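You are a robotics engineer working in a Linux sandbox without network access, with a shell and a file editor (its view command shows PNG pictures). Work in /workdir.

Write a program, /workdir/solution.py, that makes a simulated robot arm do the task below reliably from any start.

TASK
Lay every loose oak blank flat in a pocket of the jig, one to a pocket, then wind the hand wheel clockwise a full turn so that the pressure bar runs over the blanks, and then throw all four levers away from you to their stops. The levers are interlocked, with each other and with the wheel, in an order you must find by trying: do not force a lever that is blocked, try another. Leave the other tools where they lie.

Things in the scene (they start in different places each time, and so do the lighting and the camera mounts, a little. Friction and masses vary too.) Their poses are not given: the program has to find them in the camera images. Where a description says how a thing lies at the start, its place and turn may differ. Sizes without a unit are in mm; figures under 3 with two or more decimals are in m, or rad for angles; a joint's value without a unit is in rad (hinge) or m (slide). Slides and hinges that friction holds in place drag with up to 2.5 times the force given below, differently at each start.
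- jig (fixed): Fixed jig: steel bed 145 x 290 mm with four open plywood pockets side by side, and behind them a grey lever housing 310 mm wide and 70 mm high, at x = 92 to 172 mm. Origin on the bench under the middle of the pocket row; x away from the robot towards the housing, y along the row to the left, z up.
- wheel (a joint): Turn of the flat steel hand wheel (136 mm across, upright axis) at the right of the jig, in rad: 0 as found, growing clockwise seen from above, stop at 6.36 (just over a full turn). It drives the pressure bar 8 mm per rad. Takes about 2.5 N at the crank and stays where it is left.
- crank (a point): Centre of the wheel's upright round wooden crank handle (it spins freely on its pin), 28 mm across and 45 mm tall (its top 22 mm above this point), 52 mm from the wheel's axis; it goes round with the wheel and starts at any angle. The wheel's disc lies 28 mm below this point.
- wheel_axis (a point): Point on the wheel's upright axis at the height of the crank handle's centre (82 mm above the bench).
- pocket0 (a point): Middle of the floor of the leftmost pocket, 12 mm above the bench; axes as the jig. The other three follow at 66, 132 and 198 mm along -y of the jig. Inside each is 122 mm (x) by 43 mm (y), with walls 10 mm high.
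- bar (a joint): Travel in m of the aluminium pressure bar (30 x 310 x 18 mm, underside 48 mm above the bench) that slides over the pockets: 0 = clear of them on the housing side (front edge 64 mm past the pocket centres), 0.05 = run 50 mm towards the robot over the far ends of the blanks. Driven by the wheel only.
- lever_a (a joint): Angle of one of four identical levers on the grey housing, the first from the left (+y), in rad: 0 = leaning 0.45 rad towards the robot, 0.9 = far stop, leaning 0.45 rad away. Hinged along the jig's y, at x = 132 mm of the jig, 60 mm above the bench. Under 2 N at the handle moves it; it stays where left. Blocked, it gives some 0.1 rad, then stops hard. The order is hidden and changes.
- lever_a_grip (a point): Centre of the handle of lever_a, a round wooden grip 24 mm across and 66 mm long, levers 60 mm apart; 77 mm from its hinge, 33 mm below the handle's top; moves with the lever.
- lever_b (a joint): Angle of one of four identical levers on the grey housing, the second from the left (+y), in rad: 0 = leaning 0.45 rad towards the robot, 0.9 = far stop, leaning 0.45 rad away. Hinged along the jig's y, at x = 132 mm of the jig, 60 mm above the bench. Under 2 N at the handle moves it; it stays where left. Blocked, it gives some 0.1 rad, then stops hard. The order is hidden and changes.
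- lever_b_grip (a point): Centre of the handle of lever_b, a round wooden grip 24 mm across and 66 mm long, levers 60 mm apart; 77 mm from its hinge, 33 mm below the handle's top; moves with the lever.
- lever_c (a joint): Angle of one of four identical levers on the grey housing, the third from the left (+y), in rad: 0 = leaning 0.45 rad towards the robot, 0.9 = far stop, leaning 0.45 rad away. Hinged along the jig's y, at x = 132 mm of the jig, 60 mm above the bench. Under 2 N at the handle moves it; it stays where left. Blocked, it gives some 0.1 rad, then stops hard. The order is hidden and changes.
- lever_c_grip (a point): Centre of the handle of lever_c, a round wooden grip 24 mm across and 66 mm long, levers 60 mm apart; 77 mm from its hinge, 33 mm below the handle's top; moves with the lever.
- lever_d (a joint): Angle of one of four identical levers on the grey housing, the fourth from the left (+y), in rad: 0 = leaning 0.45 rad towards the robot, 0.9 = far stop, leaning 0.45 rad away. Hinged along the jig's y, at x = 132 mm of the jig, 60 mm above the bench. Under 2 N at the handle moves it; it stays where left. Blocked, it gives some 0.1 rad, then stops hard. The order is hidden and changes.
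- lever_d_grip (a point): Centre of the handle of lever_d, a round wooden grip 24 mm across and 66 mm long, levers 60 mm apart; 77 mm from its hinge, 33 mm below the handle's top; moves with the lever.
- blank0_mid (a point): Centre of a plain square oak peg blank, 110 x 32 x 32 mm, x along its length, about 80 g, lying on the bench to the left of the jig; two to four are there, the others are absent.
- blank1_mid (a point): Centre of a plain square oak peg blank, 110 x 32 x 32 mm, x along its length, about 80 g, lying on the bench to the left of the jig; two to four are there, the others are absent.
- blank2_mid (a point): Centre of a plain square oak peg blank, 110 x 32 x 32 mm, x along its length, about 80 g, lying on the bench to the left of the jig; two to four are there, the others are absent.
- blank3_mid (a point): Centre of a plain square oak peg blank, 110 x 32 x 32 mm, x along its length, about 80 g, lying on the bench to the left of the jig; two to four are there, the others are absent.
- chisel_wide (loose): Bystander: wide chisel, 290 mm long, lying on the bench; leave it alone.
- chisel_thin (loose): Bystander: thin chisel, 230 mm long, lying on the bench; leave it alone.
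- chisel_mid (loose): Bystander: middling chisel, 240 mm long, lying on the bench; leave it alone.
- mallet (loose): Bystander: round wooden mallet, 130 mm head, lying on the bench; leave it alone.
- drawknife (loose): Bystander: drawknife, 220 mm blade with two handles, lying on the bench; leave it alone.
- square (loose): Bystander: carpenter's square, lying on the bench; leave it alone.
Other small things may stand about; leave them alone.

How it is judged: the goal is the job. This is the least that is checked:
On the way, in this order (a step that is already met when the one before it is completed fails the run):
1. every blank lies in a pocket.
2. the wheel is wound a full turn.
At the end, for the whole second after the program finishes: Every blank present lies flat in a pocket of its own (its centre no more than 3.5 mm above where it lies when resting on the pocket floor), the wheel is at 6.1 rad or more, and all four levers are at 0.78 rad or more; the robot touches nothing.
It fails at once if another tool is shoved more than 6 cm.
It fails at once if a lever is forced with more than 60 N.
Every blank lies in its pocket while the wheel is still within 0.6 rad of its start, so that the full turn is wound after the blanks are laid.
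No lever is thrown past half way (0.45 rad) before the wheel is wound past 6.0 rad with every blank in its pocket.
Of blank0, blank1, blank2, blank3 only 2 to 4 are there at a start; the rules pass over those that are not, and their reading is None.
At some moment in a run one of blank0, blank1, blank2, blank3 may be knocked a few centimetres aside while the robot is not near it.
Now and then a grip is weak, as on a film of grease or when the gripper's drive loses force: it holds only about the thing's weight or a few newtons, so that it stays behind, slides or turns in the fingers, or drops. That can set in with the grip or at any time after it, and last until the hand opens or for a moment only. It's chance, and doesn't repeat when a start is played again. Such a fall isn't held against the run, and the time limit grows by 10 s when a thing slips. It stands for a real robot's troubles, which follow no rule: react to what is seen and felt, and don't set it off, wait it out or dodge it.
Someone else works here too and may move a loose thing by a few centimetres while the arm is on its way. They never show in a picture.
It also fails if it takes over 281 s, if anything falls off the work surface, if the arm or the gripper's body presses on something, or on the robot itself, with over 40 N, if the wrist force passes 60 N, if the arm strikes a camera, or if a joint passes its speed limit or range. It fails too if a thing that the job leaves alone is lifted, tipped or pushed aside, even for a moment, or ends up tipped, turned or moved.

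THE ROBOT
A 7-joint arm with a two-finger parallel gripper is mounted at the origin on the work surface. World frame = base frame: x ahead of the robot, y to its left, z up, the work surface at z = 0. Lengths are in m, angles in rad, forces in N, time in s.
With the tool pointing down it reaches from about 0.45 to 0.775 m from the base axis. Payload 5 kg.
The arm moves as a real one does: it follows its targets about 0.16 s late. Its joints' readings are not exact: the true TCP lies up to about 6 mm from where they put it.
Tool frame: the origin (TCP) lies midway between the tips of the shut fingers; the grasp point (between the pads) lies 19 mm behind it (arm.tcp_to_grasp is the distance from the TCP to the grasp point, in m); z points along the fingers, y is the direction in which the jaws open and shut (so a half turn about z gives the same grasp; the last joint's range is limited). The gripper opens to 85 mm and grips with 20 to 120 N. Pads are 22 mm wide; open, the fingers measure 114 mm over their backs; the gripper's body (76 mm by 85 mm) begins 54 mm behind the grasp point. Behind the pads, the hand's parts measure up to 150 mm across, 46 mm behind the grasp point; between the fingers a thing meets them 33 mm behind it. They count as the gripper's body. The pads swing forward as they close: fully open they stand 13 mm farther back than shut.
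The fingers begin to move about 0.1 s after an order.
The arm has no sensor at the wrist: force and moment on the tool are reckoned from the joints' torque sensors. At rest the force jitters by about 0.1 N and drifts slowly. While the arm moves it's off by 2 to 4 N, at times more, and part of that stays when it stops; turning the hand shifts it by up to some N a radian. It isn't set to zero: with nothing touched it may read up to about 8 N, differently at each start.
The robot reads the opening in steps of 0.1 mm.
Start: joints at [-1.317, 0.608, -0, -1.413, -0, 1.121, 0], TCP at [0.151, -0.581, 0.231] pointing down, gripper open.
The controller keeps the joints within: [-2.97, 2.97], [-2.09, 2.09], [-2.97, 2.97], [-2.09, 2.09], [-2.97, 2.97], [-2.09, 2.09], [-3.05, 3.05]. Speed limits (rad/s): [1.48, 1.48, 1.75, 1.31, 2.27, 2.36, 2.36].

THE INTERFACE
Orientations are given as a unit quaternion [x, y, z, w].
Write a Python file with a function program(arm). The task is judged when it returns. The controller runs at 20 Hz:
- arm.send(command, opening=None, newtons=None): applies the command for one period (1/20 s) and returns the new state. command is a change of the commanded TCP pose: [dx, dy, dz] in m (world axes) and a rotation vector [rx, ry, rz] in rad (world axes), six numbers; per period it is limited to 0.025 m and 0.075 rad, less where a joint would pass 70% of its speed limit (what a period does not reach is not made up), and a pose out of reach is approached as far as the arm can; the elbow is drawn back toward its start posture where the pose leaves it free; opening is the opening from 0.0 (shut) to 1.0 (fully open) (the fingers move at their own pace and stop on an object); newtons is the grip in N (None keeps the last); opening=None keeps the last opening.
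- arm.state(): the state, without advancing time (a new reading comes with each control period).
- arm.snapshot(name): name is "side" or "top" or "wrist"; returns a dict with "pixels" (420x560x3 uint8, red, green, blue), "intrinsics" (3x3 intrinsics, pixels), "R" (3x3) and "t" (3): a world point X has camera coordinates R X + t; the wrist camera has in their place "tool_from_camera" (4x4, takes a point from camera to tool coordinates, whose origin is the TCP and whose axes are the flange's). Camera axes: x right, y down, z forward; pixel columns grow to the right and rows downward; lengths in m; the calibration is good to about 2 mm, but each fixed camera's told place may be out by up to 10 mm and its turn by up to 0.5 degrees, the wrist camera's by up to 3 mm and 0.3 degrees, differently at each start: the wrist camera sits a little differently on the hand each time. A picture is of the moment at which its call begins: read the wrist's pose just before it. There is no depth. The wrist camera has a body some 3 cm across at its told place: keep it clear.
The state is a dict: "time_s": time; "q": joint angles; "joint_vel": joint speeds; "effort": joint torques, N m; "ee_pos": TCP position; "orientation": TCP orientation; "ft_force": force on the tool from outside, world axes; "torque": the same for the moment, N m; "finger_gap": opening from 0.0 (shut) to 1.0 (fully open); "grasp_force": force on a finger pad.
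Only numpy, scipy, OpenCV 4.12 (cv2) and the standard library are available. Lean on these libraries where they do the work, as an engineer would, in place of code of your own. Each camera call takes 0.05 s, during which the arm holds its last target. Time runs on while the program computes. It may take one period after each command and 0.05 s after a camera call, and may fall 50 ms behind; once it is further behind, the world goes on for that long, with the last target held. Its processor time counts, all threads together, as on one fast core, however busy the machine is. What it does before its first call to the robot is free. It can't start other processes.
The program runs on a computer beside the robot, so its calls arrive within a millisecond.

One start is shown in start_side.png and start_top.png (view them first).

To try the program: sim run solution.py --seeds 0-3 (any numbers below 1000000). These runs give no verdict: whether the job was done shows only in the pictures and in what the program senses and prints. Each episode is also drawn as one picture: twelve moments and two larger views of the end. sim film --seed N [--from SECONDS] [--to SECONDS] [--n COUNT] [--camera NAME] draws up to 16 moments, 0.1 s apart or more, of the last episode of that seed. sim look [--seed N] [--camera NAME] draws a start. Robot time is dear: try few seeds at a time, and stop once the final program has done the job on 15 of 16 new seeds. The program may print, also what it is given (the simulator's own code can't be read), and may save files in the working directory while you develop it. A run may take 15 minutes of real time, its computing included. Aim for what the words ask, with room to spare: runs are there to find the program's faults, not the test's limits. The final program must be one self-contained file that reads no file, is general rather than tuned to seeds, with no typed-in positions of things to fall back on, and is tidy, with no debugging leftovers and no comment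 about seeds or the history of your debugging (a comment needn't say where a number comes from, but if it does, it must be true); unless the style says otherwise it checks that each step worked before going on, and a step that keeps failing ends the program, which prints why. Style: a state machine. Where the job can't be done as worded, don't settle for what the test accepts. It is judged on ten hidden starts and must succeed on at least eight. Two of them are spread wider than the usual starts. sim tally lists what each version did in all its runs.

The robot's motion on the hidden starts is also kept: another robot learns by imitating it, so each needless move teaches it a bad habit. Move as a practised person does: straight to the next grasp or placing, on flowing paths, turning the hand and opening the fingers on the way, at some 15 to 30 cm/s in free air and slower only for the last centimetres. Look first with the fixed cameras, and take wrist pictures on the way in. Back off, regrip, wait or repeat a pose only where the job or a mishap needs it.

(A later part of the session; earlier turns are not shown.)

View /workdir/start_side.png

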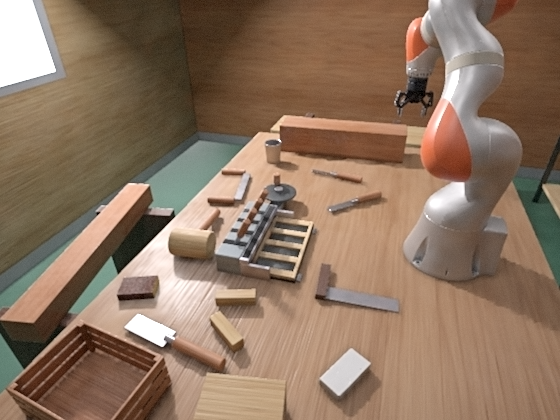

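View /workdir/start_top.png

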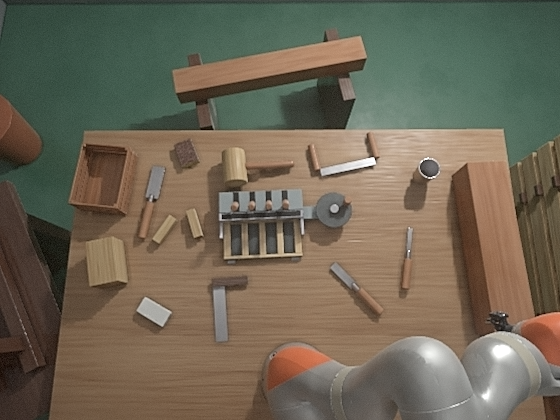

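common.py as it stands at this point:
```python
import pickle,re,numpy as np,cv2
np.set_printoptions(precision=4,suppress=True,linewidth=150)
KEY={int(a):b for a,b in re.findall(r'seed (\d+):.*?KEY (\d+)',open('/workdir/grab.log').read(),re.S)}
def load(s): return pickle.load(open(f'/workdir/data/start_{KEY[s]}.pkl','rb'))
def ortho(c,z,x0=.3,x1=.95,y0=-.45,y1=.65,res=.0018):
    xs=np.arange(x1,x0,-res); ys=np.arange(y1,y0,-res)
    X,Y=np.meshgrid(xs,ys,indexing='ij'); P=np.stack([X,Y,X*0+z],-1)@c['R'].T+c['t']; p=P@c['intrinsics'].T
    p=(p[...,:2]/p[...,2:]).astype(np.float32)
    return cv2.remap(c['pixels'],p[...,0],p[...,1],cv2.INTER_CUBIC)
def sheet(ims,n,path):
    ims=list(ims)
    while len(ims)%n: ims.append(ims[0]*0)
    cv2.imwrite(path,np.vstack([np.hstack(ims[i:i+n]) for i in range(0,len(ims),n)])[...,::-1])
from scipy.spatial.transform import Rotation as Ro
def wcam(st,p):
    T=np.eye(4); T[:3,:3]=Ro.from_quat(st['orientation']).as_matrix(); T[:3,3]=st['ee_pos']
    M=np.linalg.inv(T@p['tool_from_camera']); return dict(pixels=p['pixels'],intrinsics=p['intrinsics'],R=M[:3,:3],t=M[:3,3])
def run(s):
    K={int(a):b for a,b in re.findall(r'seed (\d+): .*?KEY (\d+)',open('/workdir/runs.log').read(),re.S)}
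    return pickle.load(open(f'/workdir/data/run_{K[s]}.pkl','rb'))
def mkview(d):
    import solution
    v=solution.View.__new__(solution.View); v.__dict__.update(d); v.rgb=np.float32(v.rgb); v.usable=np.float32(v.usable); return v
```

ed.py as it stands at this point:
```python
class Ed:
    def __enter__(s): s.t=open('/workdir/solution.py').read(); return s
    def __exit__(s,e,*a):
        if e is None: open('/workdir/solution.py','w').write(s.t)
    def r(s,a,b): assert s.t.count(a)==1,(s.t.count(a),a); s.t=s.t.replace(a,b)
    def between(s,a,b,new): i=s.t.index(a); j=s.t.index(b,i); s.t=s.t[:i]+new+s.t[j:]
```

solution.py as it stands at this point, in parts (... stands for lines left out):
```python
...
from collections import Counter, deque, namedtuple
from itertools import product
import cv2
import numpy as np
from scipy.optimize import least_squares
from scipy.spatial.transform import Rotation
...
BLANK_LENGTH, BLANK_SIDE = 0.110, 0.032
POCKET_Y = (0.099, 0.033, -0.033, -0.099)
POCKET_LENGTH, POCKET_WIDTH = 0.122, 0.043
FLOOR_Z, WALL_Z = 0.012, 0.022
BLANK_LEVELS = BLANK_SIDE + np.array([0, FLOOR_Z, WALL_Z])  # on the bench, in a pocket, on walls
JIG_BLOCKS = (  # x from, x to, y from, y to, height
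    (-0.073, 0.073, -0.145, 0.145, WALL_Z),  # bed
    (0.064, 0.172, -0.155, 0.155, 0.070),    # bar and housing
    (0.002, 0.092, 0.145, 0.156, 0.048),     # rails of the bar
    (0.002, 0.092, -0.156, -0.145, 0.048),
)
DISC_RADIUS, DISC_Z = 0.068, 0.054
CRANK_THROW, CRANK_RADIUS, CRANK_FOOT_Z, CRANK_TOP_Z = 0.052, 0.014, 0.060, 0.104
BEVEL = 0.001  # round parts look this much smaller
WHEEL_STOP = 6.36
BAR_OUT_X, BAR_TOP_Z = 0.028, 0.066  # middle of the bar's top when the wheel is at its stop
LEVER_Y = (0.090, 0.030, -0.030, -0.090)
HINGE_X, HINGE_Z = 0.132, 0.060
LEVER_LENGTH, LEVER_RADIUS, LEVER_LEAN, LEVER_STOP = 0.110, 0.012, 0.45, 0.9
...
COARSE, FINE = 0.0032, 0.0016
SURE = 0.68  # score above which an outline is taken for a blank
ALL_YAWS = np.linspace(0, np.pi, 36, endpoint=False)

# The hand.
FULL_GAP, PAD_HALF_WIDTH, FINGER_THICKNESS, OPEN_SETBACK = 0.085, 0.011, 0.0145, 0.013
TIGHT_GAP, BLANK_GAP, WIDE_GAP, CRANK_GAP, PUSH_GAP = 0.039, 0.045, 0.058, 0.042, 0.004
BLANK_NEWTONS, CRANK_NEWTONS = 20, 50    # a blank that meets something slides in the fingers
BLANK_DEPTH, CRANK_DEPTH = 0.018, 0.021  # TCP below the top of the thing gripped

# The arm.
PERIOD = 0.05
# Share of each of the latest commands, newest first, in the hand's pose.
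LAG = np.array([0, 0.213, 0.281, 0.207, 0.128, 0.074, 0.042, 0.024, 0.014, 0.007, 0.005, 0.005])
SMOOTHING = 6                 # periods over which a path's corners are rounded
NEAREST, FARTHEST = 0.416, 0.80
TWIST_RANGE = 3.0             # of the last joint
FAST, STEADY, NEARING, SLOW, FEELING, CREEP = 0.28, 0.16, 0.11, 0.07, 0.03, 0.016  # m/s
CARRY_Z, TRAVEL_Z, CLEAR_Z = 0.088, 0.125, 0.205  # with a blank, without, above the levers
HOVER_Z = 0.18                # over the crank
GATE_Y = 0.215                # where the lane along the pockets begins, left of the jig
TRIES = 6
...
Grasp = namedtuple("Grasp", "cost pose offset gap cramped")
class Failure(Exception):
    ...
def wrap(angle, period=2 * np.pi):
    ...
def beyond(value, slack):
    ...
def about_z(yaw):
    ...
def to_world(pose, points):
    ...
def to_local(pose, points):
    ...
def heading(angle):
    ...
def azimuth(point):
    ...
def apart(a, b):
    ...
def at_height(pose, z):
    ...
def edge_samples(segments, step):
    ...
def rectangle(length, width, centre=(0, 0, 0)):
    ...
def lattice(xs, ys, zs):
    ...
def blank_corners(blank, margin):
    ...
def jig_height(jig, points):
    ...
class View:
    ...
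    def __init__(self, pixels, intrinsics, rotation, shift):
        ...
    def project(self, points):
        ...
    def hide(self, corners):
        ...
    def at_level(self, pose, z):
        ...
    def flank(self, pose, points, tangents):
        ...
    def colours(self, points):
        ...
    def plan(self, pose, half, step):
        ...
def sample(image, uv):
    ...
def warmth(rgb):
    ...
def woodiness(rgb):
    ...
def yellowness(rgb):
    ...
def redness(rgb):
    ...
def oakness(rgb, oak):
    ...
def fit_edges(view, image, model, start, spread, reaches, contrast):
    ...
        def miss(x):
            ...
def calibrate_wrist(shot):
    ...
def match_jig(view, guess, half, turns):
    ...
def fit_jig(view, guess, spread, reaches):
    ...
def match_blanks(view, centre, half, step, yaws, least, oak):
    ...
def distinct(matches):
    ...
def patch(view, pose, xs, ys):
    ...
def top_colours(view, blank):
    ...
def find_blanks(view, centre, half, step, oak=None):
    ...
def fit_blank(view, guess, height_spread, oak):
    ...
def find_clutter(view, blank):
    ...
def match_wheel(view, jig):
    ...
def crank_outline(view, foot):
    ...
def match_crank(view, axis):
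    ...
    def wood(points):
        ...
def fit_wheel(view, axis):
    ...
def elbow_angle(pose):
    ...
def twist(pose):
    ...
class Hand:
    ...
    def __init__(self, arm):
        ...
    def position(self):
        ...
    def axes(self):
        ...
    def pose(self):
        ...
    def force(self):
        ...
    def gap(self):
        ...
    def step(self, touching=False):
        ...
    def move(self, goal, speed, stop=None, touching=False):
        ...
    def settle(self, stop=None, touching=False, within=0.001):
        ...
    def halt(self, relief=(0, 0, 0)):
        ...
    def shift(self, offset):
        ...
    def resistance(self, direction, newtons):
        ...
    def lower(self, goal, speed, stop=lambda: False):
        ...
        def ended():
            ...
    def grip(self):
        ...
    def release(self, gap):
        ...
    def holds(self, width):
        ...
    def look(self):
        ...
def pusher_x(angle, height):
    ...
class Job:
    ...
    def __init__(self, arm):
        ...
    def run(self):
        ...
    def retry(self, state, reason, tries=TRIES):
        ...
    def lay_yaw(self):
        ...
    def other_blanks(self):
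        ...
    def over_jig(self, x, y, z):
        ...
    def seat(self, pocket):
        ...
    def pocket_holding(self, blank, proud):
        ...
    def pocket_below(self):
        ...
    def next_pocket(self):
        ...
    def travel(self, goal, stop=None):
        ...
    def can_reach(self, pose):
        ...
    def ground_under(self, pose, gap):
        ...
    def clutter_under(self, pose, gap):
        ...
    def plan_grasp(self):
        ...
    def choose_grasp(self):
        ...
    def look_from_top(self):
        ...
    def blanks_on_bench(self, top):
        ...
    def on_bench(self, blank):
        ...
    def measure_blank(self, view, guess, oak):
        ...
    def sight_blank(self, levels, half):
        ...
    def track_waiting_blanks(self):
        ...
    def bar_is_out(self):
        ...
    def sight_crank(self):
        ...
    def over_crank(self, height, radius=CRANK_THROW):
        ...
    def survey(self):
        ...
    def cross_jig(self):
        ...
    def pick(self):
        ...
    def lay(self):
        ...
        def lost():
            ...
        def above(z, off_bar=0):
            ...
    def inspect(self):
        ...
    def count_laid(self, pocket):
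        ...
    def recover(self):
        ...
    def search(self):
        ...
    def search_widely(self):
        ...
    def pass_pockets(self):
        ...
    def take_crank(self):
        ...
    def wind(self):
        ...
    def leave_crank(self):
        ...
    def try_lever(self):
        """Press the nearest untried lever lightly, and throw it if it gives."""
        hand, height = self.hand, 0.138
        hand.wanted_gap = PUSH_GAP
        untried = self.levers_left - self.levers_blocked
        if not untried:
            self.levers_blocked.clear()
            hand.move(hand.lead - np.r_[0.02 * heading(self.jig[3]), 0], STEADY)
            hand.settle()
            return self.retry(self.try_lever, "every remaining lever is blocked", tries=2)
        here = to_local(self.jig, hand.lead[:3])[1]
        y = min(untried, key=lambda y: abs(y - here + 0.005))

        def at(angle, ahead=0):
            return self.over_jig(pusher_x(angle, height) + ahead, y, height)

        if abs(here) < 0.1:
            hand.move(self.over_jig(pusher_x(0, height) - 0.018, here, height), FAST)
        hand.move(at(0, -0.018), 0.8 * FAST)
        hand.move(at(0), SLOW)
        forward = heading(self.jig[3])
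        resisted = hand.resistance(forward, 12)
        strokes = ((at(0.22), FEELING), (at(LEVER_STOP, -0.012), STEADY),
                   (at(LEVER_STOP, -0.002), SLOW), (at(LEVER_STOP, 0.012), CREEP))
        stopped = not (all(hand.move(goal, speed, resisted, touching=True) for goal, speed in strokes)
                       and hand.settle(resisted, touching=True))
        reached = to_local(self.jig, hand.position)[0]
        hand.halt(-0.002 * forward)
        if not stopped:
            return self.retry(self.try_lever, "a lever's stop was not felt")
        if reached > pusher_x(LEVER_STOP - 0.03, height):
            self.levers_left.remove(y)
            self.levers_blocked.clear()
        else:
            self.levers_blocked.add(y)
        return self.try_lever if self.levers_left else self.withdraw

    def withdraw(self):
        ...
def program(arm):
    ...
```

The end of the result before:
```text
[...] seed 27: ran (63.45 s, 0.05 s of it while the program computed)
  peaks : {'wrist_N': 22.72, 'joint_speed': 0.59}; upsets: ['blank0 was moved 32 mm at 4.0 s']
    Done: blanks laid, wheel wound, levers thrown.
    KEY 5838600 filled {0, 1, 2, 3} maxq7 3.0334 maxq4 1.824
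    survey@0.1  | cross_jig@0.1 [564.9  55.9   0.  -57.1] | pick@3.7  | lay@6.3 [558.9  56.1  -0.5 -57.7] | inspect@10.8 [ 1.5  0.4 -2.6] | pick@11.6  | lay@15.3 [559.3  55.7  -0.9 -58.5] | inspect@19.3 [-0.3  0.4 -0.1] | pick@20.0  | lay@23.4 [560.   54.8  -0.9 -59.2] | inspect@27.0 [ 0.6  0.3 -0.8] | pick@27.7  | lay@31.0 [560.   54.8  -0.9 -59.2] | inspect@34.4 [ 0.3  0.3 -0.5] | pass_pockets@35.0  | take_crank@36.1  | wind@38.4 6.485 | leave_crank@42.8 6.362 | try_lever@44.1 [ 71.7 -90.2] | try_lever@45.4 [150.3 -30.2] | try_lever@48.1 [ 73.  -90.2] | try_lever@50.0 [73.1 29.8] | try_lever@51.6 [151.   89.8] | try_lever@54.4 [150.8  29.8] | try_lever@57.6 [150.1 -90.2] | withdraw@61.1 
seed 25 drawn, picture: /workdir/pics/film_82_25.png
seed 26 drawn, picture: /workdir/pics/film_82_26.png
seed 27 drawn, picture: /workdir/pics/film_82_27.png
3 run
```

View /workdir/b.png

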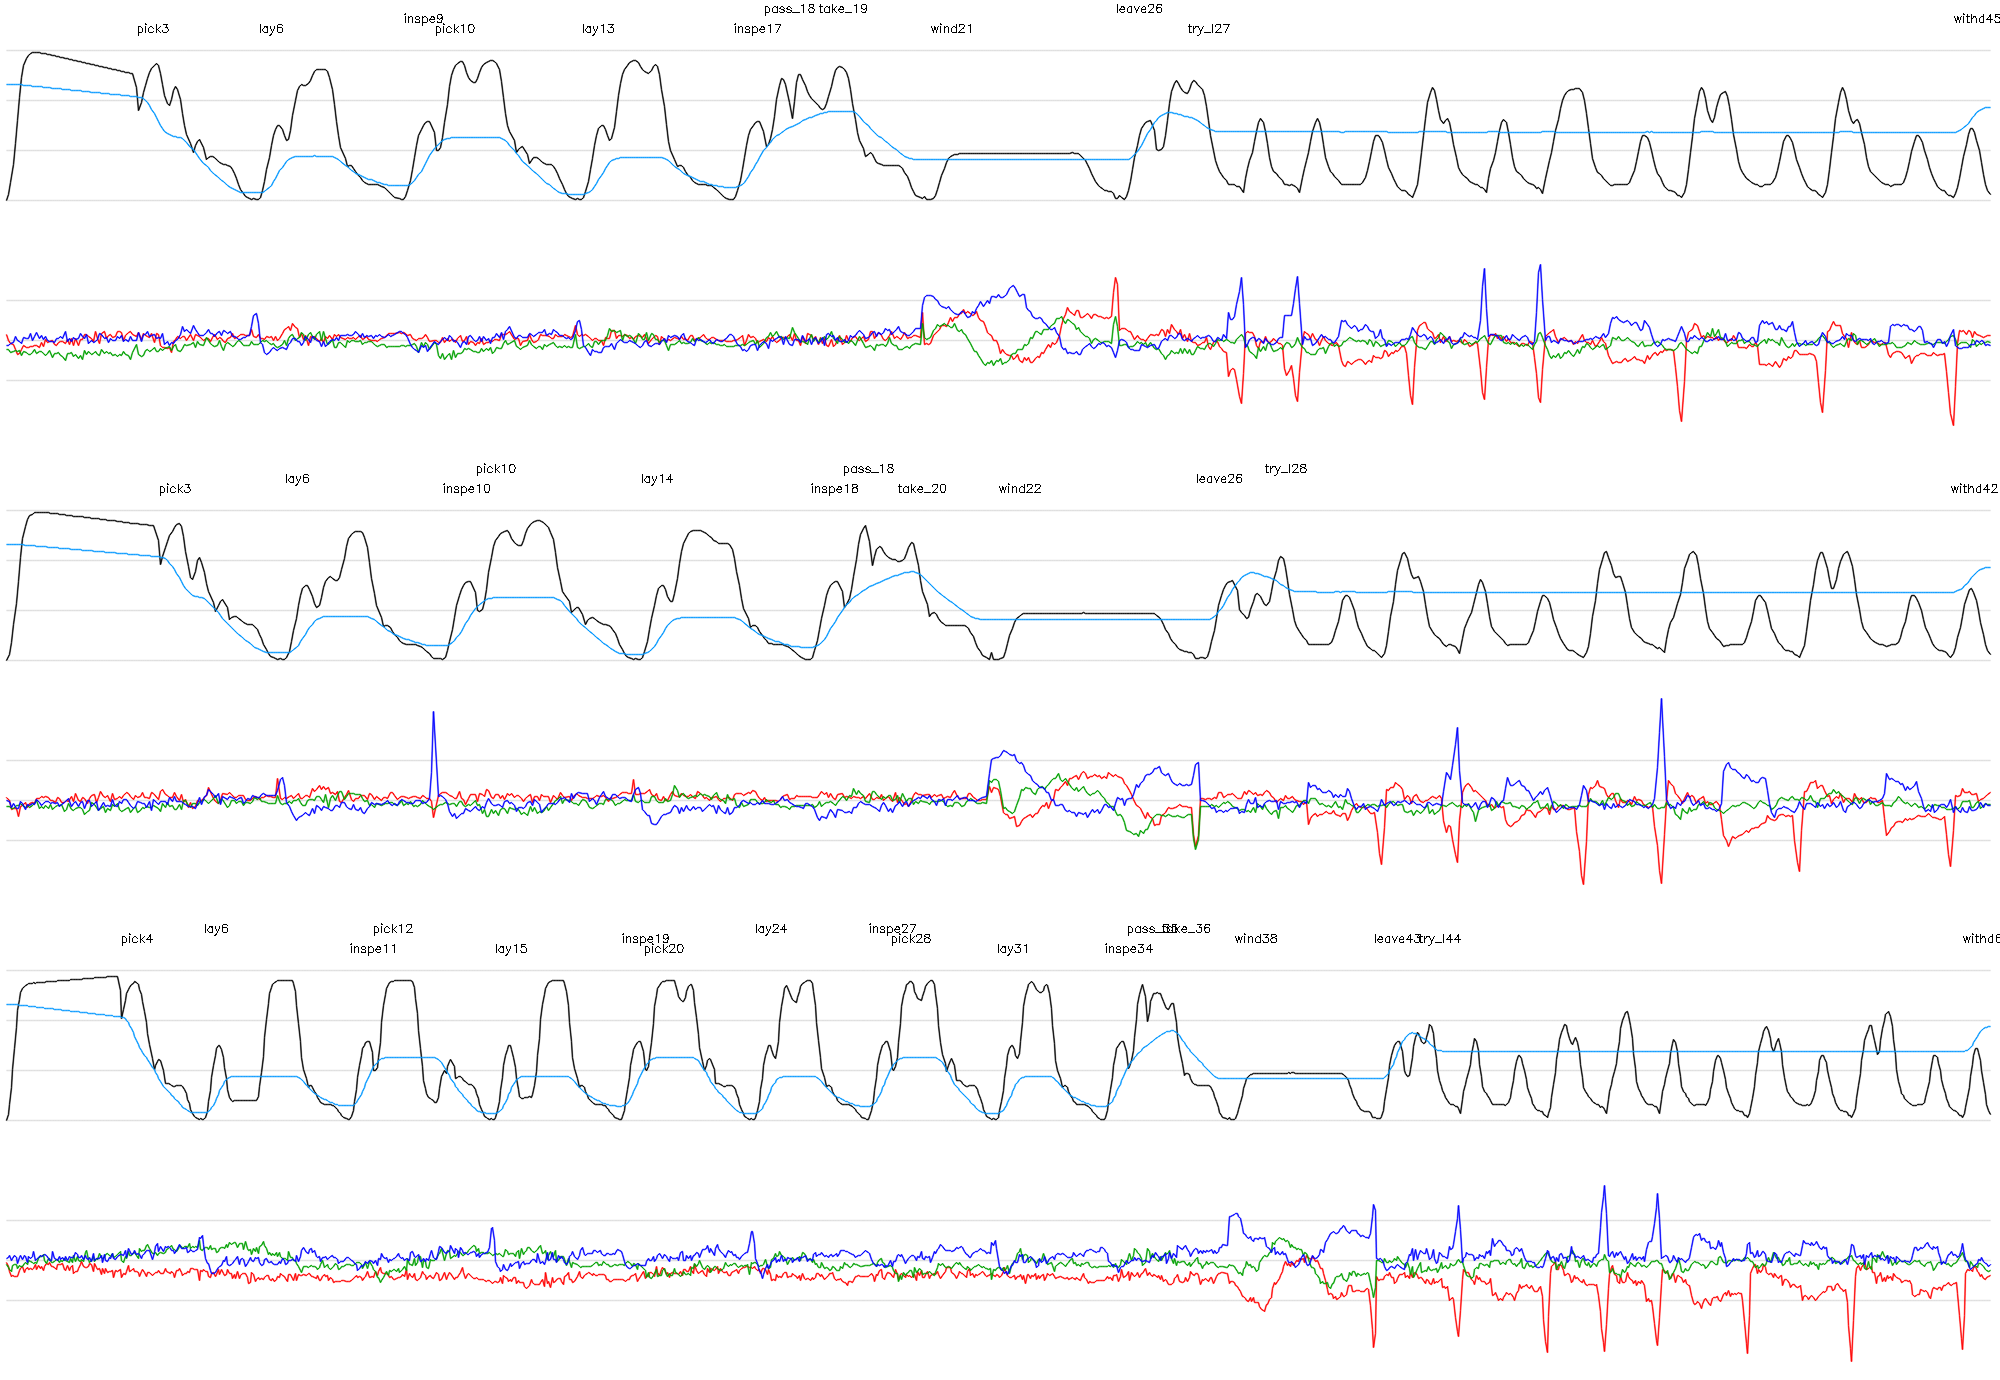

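```bash
cd /workdir; cat > t15.py <<'E'
from common import *; from solution import *
for s in [0,1,2,3,4,5,6,7,8,9,11,13,14,15,16,17,18,19,25,26,27]:
    r=run(s); J=r['jig']; L=[l[3] for l in r['log'] if l[0]=='try_lever']; x=to_local(J,[l['ee_pos'] for l in L])[:,0]; F=np.array([l['ft_force'] for l in L])@heading(J[3]); o=[]
    for i in np.where((x[:-1]<.135)&(x[1:]>=.135))[0]:
        a=np.where(x[:i]<.052)[0][-1]; o.append(F[a-2:a+1].max()-F[a:i].min())
    W=[l[3] for l in r['log'] if l[0]=='wind']; f0=[l[3] for l in r['log'] if l[0]=='take_crank'][-8]['ft_force']
    print(s,np.round(o,1),'wind',round(max(np.linalg.norm((l['ft_force']-f0)[:2]) for l in W[:-3]),1))
E
python3 t15.py
```

```text
0 [11.9  9.6  6.4  5.4] wind 24.3
1 [10.9  9.4  7.8  7.9] wind 9.0
2 [8.8 9.  5.6 3.8] wind 10.3
3 [ 8.7  8.3 10.   7.2] wind 8.8
4 [6.9 4.  8.  6.5] wind 8.4
5 [5.3 7.3 5.9 4.6] wind 7.9
6 [8.2 5.7 6.6 7.3] wind 8.7
7 [8.9 7.9 7.4 7.5] wind 9.7
8 [7.  8.7 8.2 6.3] wind 9.1
9 [8.6 8.9 6.2 4.3] wind 9.7
11 [7.5 8.1 9.7 4.9] wind 12.0
13 [9.1 8.8 6.5 5.4] wind 9.1
14 [8.8 8.6 7.1 6.1] wind 9.4
15 [8.6 7.4 9.  6.4] wind 9.1
16 [ 8.2 11.3  8.5  8.7] wind 12.9
17 [10.3  7.1  7.7  5.5] wind 9.6
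18 [ 7.6 10.2  5.7  6.2] wind 10.1
19 [ 6.2 10.6  8.8  6.3] wind 10.3
25 [7.4 5.7 7.8 4.7] wind 9.8
26 [ 6.8  5.6 12.8  9.6] wind 8.3
27 [5.8 8.2 5.4 5.5] wind 10.0
```

```bash
cd /workdir; python3 - <<'E'
from ed import Ed
with Ed() as e:
    e.r("hand.resistance(forward, 12)","hand.resistance(forward, LEVER_NEWTONS)")
    e.r("(at(0.22), FEELING)","(at(0.21), 0.8 * FEELING)")
    e.r("BLANK_DEPTH, CRANK_DEPTH =","LEVER_NEWTONS = 16                       # a lever that resists this much is blocked or at its stop\nBLANK_DEPTH, CRANK_DEPTH =")
E
sim run solution.py --seeds 1000-1007 | sed 's/(forces smoothed.*limit)//' | tee f1.log
cat > fin.py <<'E'
import re,sys,cv2,numpy as np
P=re.findall(r'picture: (\S+)',open(sys.argv[1]).read()); I=[]
for p in P:
    a=cv2.imread(p); b=np.hstack([np.vstack([a[:225,:300],a[450:675,900:]]),a[675:,:600],a[675:,660:1060]]); cv2.putText(b,p[-8:-4],(5,45),0,.8,(255,255,255),2); I.append(b)
cv2.imwrite('a.png',np.vstack([np.hstack(I[i:i+2]) for i in range(0,len(I),2)]))
E
python3 fin.py f1.log
```

View /workdir/a.png

```text
seed 1000: ran (64.7 s)
  peaks : {'wrist_N': 26.12, 'joint_speed': 0.64}; upsets: ['blank0 was moved 30 mm at 4.3 s', 'blank0 knocked at 57.6 s']
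  printed:
    Done: blanks laid, wheel wound, levers thrown.
seed 1001: ran (56.35 s, 0.05 s of it while the program computed)
  peaks : {'wrist_N': 23.83, 'joint_speed': 0.62}; upsets: ['blank0 was moved 31 mm at 4.1 s']
  printed:
    Done: blanks laid, wheel wound, levers thrown.
seed 1002: stopped at 27.17 s: the force at the wrist passed 60 N (27.17 s, 0.05 s of it while the program computed)
  peaks : {'wrist_N': 60.26, 'joint_speed': 0.56}
  printed:
    24.9 s: the fingers met something beside a blank
    27.1 s: the fingers met something beside a blank
seed 1003: ran (57.85 s)
  peaks : {'wrist_N': 24.71, 'joint_speed': 0.57}; upsets: ['blank0 was moved 34 mm at 3.6 s', 'blank1 knocked at 10.5 s']
  printed:
    Done: blanks laid, wheel wound, levers thrown.
seed 1004: ran (50.95 s)
  peaks : {'wrist_N': 27.03, 'joint_speed': 0.69}; upsets: ['blank0 was moved 32 mm at 3.9 s', 'blank3 knocked at 9.7 s']
  printed:
    Done: blanks laid, wheel wound, levers thrown.
seed 1005: ran (60.35 s, 0.05 s of it while the program computed)
  peaks : {'wrist_N': 26.74, 'joint_speed': 0.62}
  printed:
    Done: blanks laid, wheel wound, levers thrown.
seed 1006: ran (55.01 s, 0.06 s of it while the program computed)
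  peaks : {'wrist_N': 23.15, 'joint_speed': 0.62}; upsets: ['blank0 was moved 27 mm at 3.9 s', 'blank1 knocked at 34.3 s']
  printed:
    Done: blanks laid, wheel wound, levers thrown.
seed 1007: ran (52.25 s)
  peaks : {'wrist_N': 28.24, 'joint_speed': 0.69}; upsets: ['blank1 was moved 19 mm at 3.4 s', 'blank1 knocked at 24.1 s']
  printed:
    Done: blanks laid, wheel wound, levers thrown.
seed 1000 drawn, picture: /workdir/pics/film_90_1000.png
seed 1001 drawn, picture: /workdir/pics/film_90_1001.png
seed 1002 drawn, picture: /workdir/pics/film_90_1002.png
seed 1003 drawn, picture: /workdir/pics/film_90_1003.png
seed 1004 drawn, picture: /workdir/pics/film_90_1004.png
seed 1005 drawn, picture: /workdir/pics/film_90_1005.png
seed 1006 drawn, picture: /workdir/pics/film_90_1006.png
seed 1007 drawn, picture: /workdir/pics/film_90_1007.png
8 run
```

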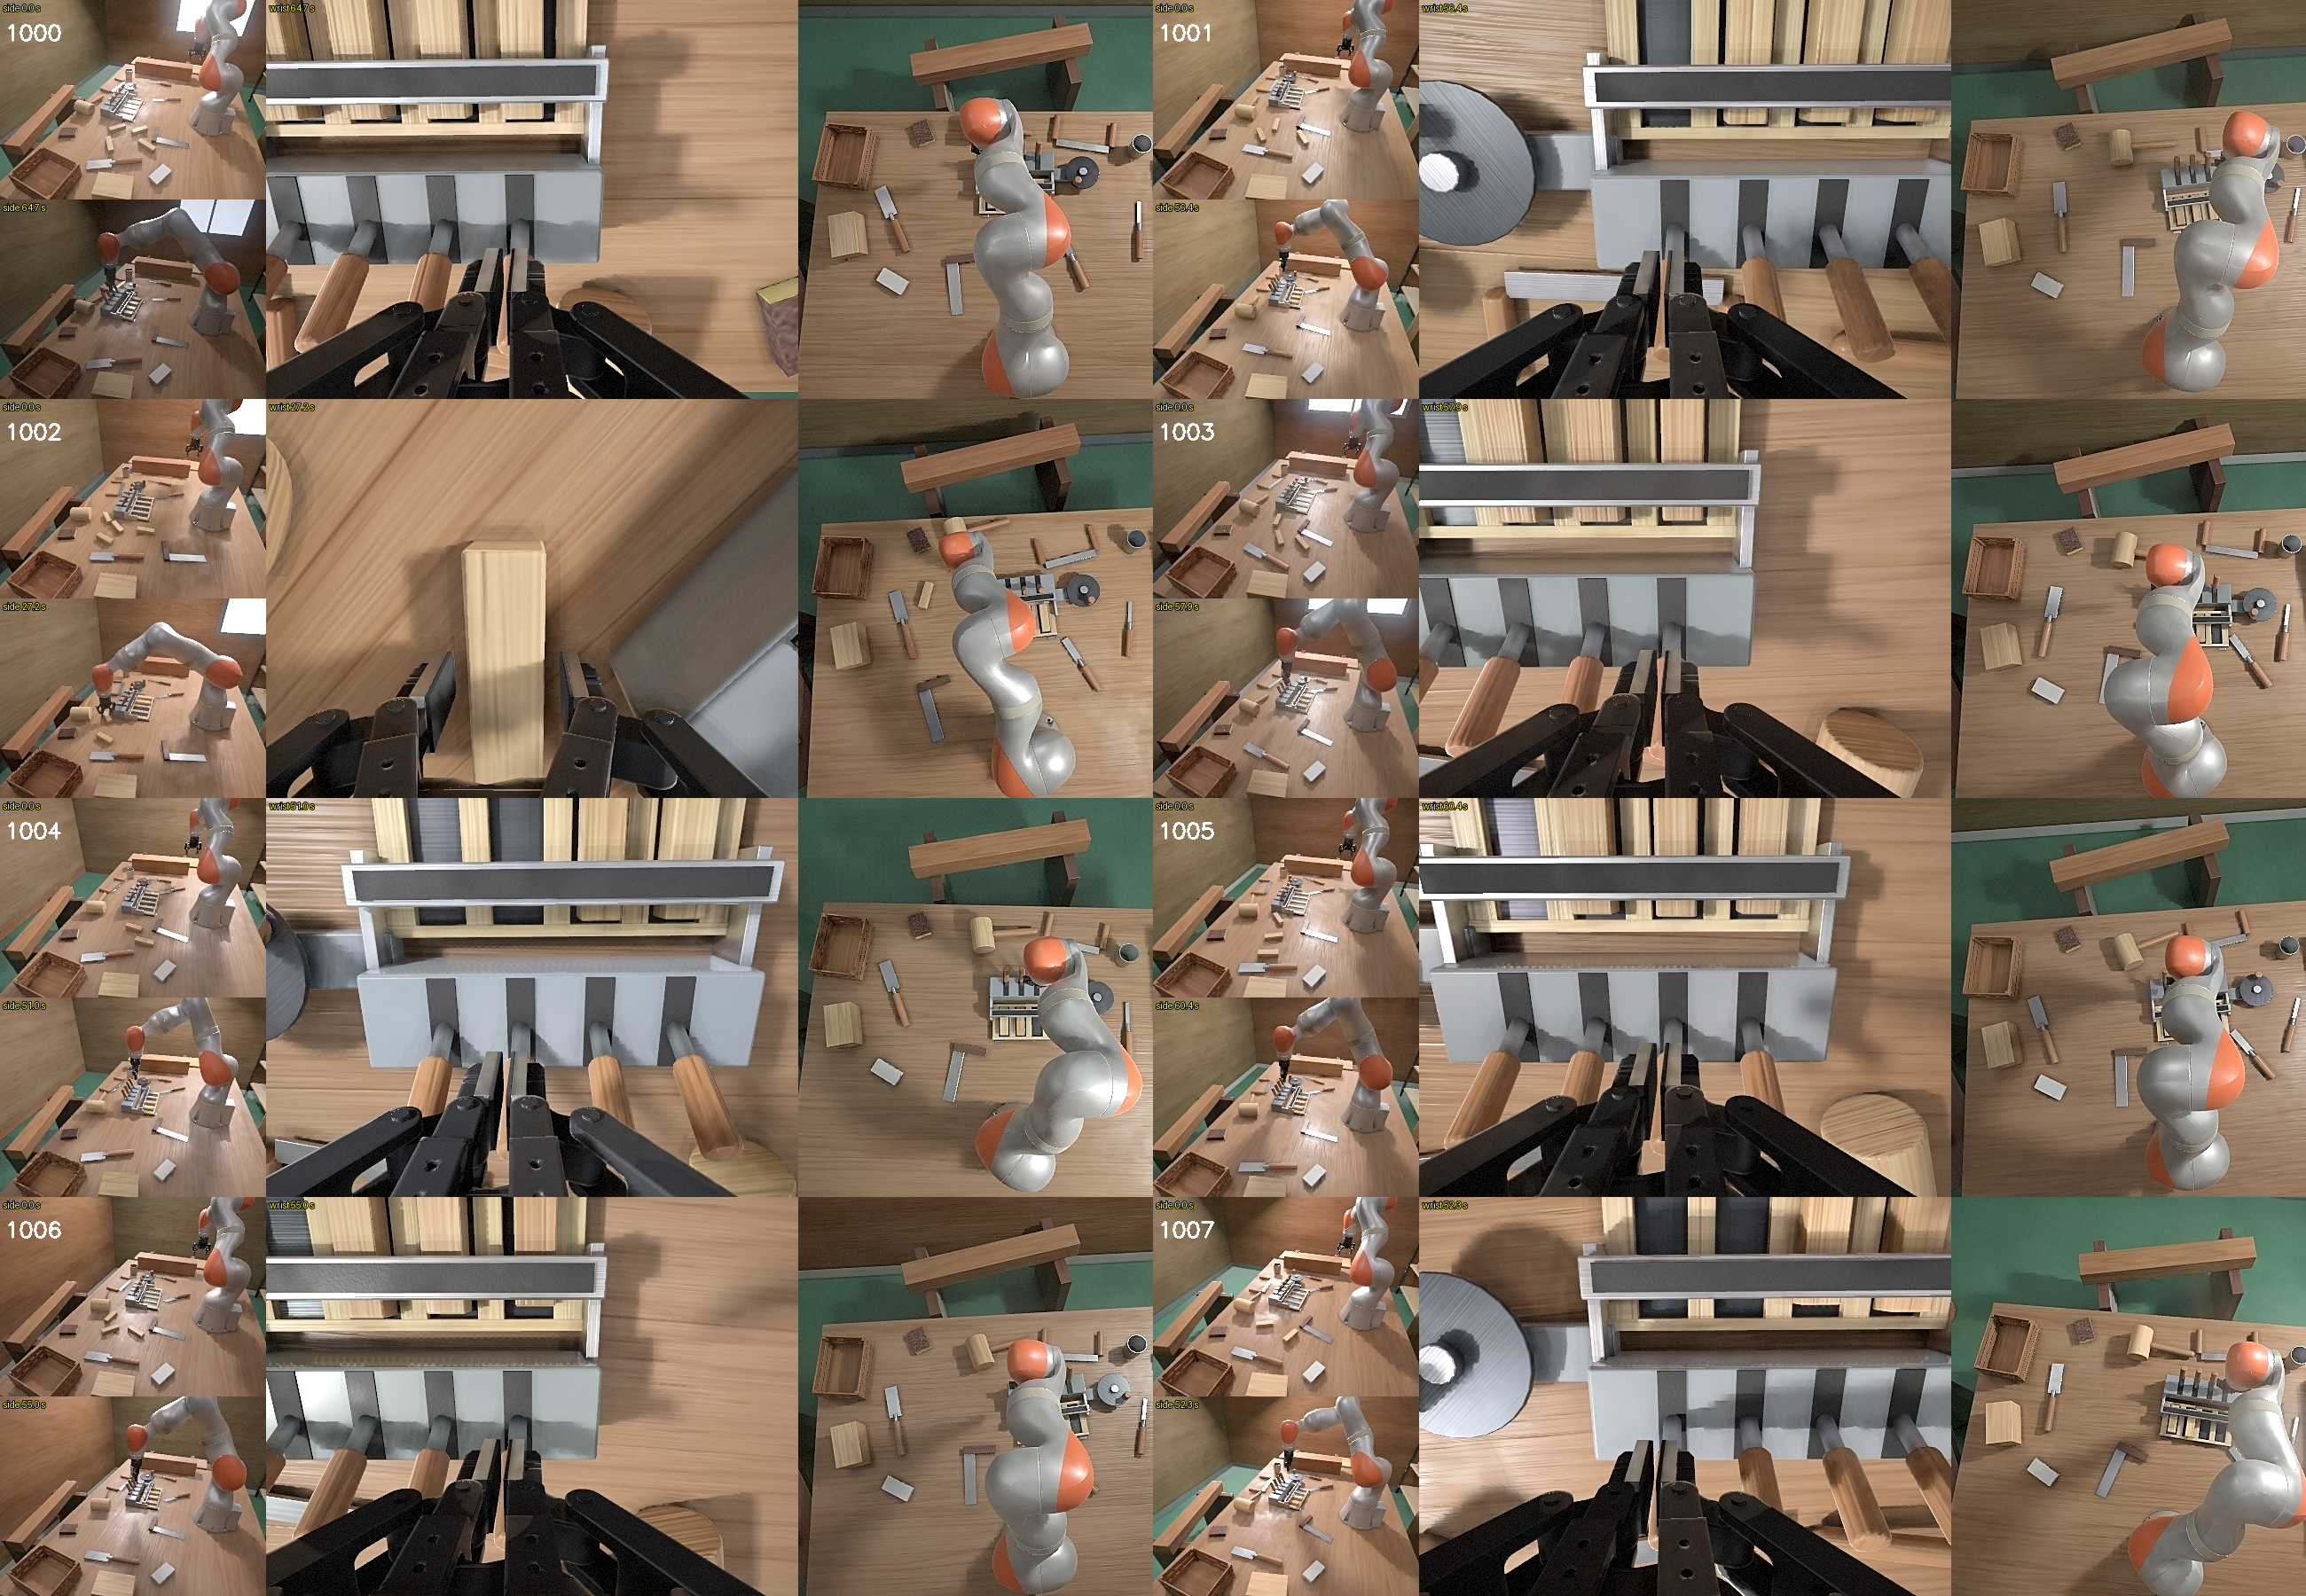

